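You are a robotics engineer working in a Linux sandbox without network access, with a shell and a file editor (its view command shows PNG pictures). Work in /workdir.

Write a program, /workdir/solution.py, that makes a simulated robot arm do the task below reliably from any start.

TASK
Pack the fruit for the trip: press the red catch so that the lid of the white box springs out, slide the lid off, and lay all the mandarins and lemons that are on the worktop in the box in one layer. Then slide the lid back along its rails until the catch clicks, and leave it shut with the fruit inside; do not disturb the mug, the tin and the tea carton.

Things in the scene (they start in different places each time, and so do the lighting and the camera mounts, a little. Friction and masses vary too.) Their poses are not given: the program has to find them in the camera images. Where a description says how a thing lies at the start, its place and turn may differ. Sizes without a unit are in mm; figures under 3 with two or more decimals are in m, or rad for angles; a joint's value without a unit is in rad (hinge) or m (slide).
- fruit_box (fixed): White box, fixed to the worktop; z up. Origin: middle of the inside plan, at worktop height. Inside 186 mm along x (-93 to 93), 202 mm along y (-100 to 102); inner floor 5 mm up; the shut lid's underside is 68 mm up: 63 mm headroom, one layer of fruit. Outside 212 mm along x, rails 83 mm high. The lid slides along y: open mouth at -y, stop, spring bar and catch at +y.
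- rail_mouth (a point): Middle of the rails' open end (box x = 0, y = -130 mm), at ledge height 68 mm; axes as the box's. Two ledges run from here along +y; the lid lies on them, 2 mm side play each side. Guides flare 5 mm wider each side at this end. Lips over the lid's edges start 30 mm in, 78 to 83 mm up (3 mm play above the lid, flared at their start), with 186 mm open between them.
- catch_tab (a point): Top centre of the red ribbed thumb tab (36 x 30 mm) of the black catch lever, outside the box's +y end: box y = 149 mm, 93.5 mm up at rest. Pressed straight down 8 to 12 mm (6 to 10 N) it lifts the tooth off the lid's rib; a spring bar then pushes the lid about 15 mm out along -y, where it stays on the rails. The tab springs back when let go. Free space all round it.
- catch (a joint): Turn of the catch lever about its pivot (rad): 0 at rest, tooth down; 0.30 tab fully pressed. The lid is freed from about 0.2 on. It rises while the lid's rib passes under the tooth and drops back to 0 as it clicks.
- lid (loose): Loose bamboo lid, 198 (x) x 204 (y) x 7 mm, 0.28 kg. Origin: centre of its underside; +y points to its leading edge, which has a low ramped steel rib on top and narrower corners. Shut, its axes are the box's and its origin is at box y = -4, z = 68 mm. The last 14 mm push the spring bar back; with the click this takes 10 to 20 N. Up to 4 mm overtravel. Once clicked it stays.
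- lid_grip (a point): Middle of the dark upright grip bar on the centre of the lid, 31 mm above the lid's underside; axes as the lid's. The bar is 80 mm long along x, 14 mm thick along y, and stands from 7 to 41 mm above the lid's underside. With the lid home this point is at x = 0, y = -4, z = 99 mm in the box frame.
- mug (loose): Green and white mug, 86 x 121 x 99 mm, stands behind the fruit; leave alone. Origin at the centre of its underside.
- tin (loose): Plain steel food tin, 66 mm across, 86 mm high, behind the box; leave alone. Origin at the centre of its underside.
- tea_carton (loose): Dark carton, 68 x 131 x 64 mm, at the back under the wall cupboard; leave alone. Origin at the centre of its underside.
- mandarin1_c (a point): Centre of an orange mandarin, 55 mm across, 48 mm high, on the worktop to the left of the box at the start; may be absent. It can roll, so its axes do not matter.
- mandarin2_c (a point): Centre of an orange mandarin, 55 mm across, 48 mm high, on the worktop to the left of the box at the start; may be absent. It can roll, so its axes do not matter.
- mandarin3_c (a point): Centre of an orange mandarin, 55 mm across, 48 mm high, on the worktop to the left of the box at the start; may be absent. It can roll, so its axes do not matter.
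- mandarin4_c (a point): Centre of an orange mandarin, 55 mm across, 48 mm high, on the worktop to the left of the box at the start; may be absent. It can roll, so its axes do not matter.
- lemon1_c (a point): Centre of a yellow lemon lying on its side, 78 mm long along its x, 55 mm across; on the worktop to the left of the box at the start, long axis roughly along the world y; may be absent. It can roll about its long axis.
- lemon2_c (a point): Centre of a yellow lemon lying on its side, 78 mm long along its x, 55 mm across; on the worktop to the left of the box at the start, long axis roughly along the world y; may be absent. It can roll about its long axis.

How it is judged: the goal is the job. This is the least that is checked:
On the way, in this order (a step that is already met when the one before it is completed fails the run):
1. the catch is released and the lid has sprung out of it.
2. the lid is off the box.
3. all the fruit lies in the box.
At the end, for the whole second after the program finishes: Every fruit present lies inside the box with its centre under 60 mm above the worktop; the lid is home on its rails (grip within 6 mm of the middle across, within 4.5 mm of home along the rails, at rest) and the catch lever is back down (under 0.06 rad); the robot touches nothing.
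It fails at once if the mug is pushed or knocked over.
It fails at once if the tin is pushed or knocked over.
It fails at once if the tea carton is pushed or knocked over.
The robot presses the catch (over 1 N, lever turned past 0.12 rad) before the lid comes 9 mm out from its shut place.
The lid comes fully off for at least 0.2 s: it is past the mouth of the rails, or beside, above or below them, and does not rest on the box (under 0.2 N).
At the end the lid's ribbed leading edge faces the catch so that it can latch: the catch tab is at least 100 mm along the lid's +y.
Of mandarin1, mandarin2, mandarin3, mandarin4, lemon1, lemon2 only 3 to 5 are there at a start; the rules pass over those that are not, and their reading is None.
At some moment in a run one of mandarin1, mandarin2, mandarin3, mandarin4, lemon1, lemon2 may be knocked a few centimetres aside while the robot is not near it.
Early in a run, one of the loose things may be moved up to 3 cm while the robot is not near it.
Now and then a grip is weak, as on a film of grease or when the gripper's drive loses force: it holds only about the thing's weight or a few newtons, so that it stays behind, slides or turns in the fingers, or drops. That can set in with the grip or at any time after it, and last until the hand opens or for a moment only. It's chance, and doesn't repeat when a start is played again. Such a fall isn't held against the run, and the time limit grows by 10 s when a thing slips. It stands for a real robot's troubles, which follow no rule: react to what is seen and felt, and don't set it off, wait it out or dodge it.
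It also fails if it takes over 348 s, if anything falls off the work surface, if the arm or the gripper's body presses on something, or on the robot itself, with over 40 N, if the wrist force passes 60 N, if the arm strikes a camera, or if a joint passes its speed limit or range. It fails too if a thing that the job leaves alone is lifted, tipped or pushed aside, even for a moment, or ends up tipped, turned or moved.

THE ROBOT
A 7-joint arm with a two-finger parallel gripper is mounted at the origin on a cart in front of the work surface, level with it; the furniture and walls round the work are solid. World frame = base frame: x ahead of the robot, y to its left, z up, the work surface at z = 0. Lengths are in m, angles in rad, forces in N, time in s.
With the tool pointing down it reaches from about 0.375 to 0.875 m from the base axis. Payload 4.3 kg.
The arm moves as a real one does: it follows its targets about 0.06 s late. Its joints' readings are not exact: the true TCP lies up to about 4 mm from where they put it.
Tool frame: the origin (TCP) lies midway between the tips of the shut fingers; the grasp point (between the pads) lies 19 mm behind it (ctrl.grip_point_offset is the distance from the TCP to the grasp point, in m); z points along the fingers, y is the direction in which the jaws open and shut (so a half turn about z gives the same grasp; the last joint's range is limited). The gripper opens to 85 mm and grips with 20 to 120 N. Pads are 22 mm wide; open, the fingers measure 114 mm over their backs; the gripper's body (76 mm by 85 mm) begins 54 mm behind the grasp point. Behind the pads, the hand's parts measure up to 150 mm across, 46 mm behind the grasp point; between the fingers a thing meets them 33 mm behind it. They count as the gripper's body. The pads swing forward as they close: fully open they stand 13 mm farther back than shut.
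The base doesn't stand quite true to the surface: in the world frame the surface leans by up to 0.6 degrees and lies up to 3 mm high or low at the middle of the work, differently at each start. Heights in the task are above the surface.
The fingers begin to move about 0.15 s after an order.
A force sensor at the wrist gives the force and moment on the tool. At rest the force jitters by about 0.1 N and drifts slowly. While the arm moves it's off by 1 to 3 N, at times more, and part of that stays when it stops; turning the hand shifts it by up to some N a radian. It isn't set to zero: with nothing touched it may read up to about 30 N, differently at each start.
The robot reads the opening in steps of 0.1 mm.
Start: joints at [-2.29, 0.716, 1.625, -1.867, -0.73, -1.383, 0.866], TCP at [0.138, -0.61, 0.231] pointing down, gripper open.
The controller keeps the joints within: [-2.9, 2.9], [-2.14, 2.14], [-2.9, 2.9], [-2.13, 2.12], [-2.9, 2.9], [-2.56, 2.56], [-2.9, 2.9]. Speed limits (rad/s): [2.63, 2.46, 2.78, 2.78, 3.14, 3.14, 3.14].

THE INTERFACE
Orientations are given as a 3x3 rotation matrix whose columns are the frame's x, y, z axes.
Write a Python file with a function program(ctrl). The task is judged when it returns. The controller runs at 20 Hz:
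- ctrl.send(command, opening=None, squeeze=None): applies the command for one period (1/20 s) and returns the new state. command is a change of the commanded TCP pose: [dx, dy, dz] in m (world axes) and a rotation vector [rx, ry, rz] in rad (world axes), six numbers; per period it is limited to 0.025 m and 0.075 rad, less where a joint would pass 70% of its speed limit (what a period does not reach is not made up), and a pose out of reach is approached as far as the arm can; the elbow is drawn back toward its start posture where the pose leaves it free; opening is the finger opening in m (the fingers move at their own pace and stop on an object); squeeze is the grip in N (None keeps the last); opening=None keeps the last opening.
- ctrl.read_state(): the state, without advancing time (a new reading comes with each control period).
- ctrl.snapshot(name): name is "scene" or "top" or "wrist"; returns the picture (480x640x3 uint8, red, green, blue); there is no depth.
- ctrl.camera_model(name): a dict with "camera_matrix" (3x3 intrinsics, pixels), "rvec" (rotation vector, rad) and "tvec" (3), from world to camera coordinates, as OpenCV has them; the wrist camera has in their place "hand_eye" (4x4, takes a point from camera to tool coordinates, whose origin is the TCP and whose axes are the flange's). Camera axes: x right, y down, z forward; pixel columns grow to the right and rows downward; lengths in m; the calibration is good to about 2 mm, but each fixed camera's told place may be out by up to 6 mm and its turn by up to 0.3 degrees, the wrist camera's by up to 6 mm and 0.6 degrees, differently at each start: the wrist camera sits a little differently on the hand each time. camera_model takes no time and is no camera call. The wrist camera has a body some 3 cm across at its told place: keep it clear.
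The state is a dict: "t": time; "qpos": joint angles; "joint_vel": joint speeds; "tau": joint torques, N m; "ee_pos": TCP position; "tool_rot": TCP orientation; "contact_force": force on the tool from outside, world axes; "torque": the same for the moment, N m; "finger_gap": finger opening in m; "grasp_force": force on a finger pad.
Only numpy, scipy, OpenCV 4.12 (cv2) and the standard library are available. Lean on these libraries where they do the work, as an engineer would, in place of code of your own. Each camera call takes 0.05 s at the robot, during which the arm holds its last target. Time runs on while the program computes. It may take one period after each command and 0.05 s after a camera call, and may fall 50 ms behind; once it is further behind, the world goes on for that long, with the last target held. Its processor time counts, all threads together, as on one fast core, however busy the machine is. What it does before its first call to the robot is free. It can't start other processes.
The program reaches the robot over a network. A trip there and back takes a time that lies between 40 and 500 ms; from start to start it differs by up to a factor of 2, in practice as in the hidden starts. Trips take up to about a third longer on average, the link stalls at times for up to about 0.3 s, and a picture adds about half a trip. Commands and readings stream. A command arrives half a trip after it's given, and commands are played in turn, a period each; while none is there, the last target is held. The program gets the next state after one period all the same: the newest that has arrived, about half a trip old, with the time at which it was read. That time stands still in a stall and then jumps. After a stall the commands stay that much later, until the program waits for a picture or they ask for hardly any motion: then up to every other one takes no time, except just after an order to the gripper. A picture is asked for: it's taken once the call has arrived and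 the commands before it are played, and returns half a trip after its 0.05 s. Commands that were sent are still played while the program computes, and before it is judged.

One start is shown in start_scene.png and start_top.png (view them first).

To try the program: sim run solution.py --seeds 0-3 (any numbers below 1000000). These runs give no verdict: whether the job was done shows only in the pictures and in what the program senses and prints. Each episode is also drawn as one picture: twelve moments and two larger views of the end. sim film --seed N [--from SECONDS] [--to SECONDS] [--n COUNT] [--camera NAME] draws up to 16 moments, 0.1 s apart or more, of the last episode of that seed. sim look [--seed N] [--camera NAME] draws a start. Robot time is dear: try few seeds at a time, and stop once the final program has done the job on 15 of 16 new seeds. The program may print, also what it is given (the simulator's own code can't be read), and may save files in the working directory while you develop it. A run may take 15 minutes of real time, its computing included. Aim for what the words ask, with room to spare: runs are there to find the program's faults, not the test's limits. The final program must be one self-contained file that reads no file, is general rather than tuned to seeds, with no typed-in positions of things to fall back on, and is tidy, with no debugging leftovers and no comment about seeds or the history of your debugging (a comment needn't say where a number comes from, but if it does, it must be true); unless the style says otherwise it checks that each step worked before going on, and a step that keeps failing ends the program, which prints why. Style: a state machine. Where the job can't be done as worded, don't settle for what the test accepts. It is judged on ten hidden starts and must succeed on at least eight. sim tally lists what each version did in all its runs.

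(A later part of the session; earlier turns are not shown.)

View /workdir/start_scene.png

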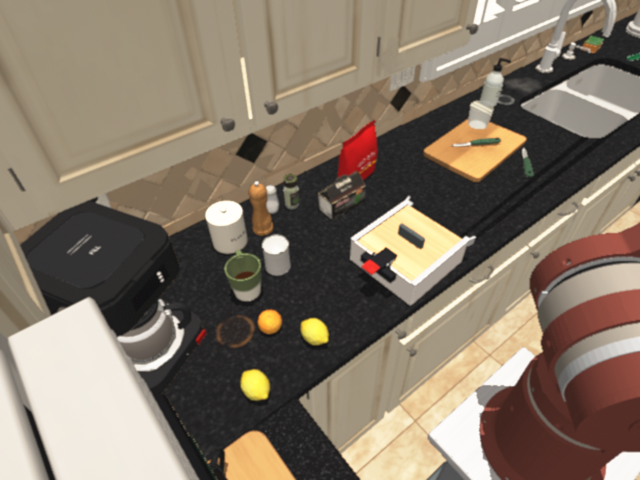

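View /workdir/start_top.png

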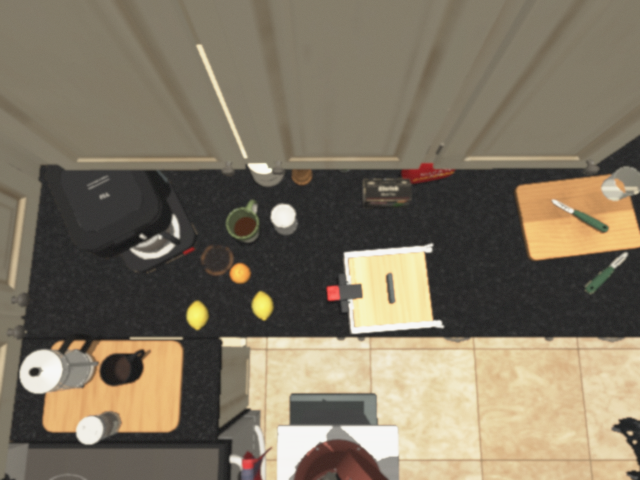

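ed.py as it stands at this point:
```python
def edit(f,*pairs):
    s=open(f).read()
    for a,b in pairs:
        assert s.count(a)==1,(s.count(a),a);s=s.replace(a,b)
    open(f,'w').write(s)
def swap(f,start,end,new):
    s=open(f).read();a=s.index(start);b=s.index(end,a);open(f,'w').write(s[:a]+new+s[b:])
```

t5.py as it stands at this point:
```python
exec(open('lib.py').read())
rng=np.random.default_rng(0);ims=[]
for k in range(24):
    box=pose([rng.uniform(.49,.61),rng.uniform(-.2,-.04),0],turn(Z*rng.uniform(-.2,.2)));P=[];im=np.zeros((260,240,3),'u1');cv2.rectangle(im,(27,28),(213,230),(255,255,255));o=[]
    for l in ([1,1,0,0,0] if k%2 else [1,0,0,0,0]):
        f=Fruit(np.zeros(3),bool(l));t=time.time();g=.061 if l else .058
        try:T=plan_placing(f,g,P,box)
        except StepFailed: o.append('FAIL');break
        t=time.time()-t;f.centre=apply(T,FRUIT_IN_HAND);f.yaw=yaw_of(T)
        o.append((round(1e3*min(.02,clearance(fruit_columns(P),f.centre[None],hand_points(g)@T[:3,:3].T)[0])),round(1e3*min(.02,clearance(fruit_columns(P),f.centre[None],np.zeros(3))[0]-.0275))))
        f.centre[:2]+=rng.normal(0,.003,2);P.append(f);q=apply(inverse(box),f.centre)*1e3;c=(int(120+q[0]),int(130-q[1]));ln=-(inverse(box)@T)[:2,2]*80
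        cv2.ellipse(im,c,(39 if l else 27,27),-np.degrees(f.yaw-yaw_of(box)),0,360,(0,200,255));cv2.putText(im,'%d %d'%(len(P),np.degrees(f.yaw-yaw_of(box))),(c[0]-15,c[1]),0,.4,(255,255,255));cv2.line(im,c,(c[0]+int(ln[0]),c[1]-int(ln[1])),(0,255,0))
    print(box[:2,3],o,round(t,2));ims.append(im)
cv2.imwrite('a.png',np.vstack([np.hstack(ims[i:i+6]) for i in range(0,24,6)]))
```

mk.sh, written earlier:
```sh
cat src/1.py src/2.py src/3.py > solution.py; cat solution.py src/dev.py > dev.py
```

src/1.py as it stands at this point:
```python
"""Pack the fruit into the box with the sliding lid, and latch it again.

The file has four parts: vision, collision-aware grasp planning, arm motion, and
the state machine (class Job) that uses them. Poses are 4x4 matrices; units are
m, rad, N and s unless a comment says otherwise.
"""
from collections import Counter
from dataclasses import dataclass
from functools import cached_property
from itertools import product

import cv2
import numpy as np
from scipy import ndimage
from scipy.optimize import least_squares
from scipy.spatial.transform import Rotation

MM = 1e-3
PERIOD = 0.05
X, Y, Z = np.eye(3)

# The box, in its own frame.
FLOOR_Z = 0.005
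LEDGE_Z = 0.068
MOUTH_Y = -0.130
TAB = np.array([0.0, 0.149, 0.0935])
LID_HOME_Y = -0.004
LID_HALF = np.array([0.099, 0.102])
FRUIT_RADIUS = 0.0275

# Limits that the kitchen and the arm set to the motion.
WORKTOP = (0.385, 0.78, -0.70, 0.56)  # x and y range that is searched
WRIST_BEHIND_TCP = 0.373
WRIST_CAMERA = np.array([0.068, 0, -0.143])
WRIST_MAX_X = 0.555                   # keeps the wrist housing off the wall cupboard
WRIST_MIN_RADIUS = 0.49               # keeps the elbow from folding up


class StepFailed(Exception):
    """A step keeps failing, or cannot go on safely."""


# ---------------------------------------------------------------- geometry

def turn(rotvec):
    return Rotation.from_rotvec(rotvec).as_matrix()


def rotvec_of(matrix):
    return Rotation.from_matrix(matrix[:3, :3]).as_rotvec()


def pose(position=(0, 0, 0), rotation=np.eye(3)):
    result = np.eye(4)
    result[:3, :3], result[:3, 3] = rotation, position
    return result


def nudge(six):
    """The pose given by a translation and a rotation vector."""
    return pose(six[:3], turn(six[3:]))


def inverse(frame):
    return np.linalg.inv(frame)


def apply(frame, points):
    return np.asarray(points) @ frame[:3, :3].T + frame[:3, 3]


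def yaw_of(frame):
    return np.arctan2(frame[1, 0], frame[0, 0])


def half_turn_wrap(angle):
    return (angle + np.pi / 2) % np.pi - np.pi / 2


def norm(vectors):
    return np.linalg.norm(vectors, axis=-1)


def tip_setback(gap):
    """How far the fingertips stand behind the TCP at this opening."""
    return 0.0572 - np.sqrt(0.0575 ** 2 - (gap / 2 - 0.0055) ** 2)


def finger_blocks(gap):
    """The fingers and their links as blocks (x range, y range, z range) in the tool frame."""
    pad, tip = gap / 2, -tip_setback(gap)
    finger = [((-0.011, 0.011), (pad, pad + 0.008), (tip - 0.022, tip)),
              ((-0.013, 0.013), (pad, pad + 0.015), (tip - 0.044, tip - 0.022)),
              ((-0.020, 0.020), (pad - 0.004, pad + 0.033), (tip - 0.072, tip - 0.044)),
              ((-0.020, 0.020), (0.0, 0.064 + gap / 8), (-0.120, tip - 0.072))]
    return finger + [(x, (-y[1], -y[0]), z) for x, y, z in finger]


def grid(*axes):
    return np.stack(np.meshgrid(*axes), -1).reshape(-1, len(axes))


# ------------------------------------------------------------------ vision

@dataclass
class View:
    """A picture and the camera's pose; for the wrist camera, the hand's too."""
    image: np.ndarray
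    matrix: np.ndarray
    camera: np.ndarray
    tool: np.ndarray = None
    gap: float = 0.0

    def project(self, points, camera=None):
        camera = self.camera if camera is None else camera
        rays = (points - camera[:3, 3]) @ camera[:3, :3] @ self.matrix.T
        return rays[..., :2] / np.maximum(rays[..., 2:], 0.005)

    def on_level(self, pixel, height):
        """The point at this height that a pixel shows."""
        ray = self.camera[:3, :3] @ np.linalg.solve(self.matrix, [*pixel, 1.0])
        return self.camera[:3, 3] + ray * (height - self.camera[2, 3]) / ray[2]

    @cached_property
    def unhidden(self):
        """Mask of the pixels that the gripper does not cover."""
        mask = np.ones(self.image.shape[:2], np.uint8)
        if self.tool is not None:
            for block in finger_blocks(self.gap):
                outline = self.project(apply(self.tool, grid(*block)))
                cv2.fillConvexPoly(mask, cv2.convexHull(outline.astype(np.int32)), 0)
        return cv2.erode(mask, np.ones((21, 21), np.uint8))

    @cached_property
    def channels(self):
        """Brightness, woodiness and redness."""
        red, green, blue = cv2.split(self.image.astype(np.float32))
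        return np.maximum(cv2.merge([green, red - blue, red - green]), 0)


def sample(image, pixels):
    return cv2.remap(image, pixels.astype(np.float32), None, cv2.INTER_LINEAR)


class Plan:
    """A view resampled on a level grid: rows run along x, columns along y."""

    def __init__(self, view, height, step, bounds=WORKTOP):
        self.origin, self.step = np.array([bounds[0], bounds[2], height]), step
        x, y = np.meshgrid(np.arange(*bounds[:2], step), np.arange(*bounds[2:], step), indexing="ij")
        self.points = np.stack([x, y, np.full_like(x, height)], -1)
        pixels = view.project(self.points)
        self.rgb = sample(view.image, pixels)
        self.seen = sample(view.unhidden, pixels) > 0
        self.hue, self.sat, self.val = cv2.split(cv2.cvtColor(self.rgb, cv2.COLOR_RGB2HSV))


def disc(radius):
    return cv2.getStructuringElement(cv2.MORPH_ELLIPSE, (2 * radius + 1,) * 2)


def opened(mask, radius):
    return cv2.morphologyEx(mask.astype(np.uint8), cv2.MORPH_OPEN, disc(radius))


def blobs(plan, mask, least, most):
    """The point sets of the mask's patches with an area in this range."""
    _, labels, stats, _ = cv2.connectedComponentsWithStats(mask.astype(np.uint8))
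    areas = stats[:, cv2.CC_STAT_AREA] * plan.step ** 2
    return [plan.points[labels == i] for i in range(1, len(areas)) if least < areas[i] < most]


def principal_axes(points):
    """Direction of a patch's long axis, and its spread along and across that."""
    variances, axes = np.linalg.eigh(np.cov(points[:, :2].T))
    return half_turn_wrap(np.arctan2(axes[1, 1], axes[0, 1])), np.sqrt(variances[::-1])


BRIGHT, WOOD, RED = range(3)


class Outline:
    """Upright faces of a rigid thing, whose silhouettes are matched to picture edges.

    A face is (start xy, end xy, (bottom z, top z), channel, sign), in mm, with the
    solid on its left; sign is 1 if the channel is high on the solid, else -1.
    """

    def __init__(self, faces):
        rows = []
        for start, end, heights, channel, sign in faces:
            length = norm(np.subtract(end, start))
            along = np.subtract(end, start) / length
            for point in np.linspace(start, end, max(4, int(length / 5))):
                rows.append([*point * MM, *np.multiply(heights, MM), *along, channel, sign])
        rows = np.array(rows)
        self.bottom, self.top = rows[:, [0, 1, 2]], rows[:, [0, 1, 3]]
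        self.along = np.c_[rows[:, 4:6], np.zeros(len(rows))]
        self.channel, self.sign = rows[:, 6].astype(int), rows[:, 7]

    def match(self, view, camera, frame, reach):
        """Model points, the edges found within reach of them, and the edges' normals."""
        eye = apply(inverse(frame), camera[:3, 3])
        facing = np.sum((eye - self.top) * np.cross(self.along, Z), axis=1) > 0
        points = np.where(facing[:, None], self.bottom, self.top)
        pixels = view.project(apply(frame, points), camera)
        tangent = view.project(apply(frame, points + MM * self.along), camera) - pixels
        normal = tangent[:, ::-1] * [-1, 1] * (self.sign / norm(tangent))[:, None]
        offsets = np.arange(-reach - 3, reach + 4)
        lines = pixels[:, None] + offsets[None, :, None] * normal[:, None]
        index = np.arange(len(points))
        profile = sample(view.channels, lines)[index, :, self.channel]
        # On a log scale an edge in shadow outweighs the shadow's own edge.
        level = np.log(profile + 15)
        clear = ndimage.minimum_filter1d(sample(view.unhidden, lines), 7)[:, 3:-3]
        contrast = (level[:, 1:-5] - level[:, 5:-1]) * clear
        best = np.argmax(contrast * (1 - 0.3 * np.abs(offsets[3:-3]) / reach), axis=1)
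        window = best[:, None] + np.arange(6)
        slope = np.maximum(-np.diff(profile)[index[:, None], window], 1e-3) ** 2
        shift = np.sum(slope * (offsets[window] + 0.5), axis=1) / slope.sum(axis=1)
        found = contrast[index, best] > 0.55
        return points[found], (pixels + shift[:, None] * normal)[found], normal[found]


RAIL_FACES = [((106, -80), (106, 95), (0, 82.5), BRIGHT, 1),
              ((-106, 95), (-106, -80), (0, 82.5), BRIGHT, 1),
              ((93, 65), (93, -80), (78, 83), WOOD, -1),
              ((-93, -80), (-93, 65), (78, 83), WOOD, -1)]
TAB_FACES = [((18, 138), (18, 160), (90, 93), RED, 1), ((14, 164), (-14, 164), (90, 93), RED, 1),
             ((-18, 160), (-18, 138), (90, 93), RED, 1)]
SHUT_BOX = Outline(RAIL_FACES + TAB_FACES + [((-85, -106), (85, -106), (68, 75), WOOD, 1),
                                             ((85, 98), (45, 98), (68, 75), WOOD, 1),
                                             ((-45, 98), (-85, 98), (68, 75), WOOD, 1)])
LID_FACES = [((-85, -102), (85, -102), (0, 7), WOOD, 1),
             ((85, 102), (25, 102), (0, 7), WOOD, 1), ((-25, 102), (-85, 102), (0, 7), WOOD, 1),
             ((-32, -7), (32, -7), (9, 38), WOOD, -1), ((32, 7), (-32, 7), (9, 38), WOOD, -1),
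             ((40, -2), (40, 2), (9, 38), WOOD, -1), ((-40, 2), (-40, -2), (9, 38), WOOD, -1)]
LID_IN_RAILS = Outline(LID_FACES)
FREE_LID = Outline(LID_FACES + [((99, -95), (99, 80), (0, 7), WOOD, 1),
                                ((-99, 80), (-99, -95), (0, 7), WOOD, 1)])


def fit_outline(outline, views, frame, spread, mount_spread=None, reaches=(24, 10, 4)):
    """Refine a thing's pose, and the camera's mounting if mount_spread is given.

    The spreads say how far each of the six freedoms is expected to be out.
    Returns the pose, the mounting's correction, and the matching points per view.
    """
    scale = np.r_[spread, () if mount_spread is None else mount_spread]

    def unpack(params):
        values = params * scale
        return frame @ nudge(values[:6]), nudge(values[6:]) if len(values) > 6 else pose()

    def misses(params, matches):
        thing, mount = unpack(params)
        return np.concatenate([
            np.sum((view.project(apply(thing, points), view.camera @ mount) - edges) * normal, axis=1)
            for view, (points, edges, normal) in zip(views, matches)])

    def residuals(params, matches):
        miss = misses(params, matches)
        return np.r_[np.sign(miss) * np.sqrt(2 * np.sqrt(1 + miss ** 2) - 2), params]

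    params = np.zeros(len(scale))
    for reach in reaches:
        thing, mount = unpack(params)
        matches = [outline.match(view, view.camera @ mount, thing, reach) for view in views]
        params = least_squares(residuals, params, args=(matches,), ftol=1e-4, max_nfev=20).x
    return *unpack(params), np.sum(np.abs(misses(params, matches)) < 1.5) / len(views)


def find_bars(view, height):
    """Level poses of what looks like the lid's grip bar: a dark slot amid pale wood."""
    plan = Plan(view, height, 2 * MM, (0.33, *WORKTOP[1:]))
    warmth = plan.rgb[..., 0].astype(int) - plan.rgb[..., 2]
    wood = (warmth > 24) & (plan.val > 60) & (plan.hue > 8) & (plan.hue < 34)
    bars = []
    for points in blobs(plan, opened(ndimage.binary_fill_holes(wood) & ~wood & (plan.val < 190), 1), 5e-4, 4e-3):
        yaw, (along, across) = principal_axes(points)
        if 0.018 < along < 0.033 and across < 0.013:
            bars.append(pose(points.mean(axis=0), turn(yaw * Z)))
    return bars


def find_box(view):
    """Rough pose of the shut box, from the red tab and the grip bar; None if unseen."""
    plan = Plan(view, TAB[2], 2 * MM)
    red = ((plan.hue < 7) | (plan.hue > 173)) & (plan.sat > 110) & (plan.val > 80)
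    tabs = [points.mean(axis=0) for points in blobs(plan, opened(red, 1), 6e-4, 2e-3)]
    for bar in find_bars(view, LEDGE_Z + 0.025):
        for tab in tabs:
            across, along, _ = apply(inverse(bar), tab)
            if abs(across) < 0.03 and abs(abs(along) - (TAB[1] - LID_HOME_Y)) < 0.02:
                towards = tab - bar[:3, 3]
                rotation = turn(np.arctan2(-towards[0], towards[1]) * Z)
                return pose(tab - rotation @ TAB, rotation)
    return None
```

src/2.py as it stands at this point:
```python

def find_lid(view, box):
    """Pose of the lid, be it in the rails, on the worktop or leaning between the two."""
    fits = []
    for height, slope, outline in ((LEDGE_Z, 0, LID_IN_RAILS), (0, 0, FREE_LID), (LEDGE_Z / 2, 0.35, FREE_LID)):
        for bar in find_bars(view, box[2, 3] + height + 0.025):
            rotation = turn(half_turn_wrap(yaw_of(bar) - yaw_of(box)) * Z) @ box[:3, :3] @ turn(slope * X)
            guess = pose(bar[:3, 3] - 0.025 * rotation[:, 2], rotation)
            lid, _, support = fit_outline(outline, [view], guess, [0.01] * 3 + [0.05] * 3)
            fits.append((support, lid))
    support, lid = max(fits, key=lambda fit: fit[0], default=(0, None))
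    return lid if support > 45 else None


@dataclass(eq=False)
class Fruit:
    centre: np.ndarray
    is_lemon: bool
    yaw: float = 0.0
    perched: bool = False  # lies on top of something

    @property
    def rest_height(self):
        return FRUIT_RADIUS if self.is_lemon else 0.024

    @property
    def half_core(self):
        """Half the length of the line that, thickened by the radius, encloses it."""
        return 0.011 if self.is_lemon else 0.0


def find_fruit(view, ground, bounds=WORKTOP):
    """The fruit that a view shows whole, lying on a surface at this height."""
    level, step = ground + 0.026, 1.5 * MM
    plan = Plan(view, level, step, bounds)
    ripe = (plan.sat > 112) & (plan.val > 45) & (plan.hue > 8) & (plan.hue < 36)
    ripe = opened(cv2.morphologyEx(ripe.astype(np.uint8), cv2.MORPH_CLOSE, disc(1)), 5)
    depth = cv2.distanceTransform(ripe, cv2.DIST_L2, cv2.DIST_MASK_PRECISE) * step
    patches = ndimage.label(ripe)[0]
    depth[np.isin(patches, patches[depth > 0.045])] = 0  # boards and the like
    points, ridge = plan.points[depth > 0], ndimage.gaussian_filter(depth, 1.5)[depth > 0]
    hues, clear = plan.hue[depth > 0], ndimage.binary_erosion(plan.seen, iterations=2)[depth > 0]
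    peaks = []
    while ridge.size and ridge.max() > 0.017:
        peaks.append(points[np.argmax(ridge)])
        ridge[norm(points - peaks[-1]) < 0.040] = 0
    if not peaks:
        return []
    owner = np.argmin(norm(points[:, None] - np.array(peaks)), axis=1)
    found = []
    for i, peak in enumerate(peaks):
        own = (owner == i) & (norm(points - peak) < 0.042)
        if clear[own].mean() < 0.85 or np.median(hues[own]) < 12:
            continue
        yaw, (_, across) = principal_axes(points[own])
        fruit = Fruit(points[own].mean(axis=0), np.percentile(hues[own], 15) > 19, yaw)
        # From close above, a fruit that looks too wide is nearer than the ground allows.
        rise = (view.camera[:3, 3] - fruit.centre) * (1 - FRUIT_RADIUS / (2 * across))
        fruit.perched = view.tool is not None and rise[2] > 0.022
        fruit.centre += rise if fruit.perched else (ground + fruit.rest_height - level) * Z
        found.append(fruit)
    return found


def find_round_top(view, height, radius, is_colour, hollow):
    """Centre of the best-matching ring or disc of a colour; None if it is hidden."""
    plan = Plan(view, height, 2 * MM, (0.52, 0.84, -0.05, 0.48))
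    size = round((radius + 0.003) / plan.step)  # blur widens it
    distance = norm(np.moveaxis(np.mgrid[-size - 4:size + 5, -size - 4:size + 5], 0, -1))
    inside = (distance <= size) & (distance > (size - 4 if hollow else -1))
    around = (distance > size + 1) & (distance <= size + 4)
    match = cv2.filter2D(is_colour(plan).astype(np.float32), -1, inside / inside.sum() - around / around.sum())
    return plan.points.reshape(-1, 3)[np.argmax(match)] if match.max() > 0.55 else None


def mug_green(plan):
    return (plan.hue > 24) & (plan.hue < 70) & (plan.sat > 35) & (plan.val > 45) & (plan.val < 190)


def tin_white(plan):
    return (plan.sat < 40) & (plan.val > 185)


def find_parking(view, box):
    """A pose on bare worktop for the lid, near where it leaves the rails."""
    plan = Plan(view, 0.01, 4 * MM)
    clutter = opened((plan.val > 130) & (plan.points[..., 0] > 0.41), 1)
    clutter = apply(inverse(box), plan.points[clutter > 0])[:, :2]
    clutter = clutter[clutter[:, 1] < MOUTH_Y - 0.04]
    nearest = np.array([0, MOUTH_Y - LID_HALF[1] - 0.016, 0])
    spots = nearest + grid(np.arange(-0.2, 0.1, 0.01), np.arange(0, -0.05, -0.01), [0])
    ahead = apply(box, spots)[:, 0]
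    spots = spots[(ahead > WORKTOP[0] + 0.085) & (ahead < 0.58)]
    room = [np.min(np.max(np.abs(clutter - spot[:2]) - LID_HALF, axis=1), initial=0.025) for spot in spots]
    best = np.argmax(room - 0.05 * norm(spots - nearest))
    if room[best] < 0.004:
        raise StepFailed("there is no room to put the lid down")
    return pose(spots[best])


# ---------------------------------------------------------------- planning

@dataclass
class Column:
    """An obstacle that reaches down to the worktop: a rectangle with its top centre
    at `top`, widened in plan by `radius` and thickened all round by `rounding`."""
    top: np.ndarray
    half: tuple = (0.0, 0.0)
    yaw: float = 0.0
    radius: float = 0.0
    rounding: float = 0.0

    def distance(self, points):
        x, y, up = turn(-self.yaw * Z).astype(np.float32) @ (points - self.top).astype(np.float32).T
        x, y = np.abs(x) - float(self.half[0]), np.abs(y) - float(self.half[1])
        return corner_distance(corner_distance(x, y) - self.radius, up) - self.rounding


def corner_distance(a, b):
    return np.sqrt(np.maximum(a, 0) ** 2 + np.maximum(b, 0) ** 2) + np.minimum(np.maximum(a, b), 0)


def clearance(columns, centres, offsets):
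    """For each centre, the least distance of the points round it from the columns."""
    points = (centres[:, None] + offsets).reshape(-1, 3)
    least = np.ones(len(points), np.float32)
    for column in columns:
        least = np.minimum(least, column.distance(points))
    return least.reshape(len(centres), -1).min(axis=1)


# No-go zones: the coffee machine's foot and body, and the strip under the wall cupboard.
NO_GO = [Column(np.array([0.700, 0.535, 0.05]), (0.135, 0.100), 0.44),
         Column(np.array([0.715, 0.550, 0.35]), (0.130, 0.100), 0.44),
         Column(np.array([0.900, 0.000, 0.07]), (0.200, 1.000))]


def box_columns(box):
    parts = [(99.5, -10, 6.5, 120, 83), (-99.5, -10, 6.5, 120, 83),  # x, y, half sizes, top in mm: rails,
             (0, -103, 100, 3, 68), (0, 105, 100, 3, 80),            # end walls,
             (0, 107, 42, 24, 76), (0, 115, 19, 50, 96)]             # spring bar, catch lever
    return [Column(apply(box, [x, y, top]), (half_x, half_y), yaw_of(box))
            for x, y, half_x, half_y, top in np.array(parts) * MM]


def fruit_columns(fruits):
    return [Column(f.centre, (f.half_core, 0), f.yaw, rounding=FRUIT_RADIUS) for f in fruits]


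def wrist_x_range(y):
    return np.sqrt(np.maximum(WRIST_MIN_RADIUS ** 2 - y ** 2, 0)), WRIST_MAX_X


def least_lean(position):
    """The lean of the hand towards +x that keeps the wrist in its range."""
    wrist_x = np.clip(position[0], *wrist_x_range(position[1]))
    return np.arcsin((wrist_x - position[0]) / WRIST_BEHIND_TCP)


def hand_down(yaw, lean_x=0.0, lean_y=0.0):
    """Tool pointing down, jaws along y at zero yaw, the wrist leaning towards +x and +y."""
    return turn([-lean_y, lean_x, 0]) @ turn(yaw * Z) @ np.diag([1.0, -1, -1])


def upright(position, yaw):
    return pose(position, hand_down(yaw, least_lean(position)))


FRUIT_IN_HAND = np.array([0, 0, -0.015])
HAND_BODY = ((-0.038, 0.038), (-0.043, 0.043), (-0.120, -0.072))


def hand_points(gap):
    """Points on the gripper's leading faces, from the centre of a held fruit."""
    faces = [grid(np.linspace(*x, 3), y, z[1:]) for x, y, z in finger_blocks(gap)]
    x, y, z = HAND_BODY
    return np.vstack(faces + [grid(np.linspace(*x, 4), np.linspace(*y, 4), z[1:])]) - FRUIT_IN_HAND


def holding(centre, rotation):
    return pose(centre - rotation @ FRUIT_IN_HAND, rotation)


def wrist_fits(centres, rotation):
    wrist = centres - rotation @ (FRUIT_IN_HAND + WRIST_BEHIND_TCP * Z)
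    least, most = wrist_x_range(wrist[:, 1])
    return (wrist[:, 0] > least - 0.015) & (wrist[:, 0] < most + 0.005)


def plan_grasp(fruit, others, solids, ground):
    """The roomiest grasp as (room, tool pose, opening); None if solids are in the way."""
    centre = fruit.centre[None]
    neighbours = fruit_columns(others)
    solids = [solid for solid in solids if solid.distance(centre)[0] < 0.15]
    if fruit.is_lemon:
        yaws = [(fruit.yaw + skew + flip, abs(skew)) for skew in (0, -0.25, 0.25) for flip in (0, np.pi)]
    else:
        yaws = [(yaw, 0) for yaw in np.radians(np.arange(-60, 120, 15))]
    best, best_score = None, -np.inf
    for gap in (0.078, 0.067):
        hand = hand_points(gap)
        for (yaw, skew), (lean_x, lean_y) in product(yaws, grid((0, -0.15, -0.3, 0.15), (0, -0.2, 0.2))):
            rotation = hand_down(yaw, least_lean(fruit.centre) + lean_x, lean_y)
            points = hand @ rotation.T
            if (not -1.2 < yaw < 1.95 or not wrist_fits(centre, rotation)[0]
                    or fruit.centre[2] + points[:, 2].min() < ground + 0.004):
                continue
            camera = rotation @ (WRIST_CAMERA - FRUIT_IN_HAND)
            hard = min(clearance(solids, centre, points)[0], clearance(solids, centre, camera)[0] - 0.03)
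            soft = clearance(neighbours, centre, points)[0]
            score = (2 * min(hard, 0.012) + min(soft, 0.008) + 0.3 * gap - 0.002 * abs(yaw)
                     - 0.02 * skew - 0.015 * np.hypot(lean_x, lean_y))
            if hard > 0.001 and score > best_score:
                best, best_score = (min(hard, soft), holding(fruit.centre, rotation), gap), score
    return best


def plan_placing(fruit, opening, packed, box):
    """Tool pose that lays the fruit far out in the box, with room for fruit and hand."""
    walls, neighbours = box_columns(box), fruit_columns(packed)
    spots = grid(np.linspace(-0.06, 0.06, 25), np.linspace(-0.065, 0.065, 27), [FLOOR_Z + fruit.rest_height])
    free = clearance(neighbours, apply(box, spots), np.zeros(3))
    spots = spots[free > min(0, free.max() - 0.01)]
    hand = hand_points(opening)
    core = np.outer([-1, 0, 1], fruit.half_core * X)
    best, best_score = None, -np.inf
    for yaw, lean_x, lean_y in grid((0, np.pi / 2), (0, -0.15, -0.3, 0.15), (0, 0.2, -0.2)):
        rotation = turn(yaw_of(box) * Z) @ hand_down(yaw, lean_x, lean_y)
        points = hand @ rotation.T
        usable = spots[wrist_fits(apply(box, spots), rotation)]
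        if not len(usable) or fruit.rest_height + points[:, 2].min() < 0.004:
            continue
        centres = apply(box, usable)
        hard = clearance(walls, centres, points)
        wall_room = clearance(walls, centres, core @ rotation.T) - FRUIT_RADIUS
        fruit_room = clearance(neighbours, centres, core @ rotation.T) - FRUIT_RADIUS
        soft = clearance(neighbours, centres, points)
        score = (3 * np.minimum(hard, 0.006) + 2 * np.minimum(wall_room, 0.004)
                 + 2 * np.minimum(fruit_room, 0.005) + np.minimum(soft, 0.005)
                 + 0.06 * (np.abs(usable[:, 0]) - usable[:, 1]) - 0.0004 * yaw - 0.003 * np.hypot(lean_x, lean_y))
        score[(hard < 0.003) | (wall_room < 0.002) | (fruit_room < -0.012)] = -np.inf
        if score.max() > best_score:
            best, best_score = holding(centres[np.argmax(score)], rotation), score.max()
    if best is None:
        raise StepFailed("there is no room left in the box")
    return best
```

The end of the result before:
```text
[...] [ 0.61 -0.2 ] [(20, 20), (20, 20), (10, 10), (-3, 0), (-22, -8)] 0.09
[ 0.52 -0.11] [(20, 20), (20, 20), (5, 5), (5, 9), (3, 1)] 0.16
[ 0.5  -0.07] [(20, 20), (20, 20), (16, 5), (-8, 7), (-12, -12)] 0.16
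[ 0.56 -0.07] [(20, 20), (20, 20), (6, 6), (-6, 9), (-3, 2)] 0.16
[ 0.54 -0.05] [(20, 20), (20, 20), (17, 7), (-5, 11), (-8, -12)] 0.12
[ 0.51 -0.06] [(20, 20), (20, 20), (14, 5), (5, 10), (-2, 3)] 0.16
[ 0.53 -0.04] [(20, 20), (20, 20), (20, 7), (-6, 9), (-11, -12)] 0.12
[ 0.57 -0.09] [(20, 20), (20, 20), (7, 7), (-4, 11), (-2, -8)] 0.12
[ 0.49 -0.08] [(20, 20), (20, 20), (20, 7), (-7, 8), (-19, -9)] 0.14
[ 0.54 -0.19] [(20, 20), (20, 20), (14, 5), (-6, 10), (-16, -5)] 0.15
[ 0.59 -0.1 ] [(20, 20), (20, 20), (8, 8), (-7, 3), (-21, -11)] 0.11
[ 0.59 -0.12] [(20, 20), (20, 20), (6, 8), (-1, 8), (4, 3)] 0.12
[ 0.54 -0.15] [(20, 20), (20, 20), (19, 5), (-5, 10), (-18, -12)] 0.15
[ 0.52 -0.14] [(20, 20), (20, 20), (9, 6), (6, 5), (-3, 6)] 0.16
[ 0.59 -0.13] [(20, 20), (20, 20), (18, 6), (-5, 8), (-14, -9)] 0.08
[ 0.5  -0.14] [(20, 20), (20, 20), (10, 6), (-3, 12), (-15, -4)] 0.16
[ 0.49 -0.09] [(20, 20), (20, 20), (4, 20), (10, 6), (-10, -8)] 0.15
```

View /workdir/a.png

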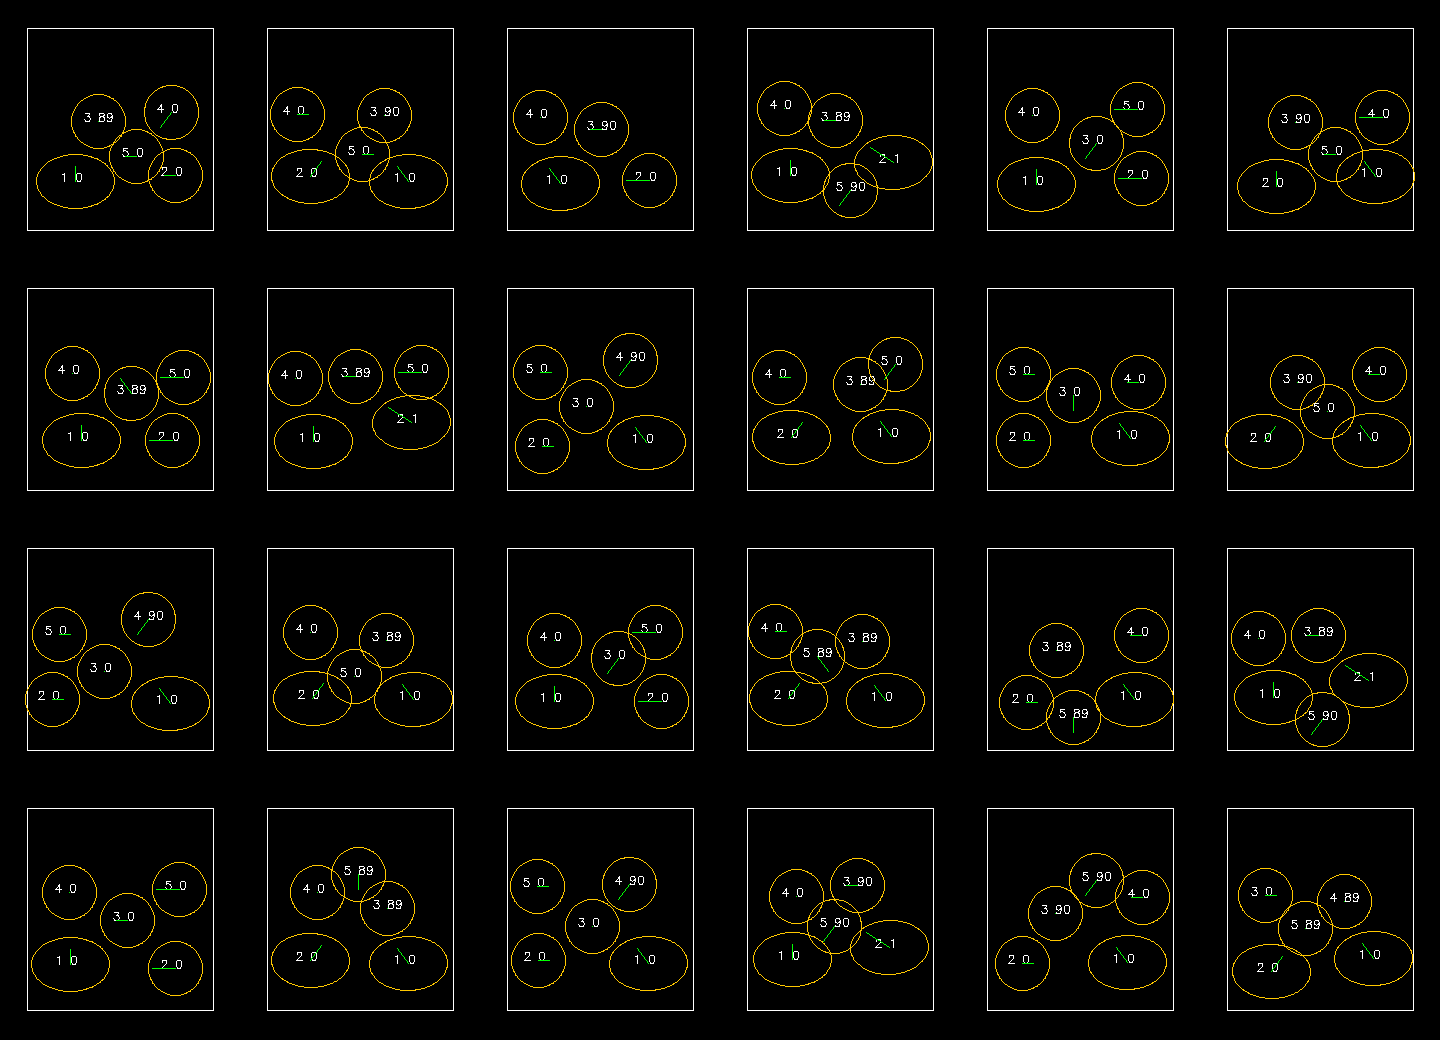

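```bash
cd /workdir; python3 - <<'E'
from ed import *
edit('src/1.py',("WRIST_MIN_RADIUS = 0.49 ","WRIST_MIN_RADIUS = 0.52 "),("WRIST_BEHIND_TCP = 0.373","SHOULDER = np.array([0, 0, 0.365])\nWRIST_BEHIND_TCP = 0.373"))
edit('src/2.py',("[0, 0, -0.015]","[0, 0, -0.013]"),
("    spots = grid(np.linspace(-0.06, 0.06, 25), np.linspace(-0.065, 0.065, 27), [FLOOR_Z + fruit.rest_height])","    height = fruit.rest_height + 0.003\n    spots = grid(np.linspace(-0.06, 0.06, 25), np.linspace(-0.065, 0.065, 27), [FLOOR_Z + height])"),
("grid((0, np.pi / 2), (0, -0.15, -0.3, 0.15), (0, 0.2, -0.2))","grid((0, np.pi / 2), np.linspace(-0.33, 0.33, 7), (0, 0.26, -0.26))"),
("or fruit.rest_height + points[:, 2].min() < 0.004","or height + points[:, 2].min() < 0.005"),
("0.06 * (np.abs(usable[:, 0]) - usable[:, 1]) - 0.0004 * yaw - 0.003","0.1 * np.abs(usable[:, :2]).sum(axis=1) - 0.001 * yaw - 0.003"))
E
sh mk.sh; python3 t5.py
```

View /workdir/a.png

```text
[ 0.57 -0.16] [(20, 20), (20, 20), (20, 20), (5, 6), (-4, 5)] 0.28
[ 0.49 -0.08] [(20, 20), (20, 20), (20, 20), (-3, 11), (-8, 2)] 0.18
[ 0.61 -0.04] [(20, 20), (20, 20), (20, 18), (9, 7), (-2, 5)] 0.13
[ 0.53 -0.11] [(20, 20), (20, 20), (20, 20), (-4, 11), (-3, 2)] 0.19
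[ 0.6  -0.19] [(20, 20), (20, 20), (20, 20), (1, 13), (1, 6)] 0.19
[ 0.57 -0.17] [(20, 20), (20, 20), (2, 17), (7, 15), (-6, -6)] 0.21
[ 0.58 -0.12] [(20, 20), (20, 20), (20, 20), (1, 14), (7, 2)] 0.15
[ 0.59 -0.04] [(20, 20), (20, 20), (20, 20), (-2, 12), (-6, -5)] 0.18
[ 0.54 -0.05] [(20, 20), (20, 20), (1, 16), (5, 20), (-2, 0)] 0.22
[ 0.5  -0.14] [(20, 20), (20, 20), (20, 20), (-7, 7), (-3, -3)] 0.22
[ 0.56 -0.15] [(20, 20), (20, 20), (20, 20), (-4, 10), (10, -7)] 0.27
[ 0.5  -0.07] [(20, 20), (20, 20), (20, 20), (-4, 11), (-4, -3)] 0.22
[ 0.5  -0.14] [(20, 20), (20, 20), (20, 20), (-5, 9), (-4, 3)] 0.24
[ 0.53 -0.17] [(20, 20), (20, 20), (20, 20), (-4, 11), (1, 0)] 0.25
[ 0.51 -0.14] [(20, 20), (20, 20), (20, 20), (-3, 10), (0, 2)] 0.21
[ 0.61 -0.11] [(20, 20), (20, 20), (20, 20), (-7, 7), (-10, -3)] 0.16
[ 0.58 -0.19] [(20, 20), (20, 20), (20, 20), (5, 5), (-1, 10)] 0.2
[ 0.55 -0.17] [(20, 20), (20, 20), (20, 20), (-4, 11), (-3, -4)] 0.21
[ 0.61 -0.17] [(20, 20), (20, 20), (20, 20), (5, 6), (-5, 5)] 0.2
[ 0.61 -0.08] [(20, 20), (20, 20), (20, 16), (-2, 14), (-4, -6)] 0.17
[ 0.54 -0.11] [(20, 20), (20, 20), (20, 20), (-1, 12), (3, 5)] 0.26
[ 0.61 -0.04] [(20, 20), (20, 20), (18, 20), (-8, 6), (-6, -4)] 0.17
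[ 0.5  -0.12] [(20, 20), (20, 20), (20, 20), (-1, 13), (-7, 4)] 0.23
[ 0.56 -0.07] [(20, 20), (20, 20), (6, 20), (5, 20), (-4, 0)] 0.18
```

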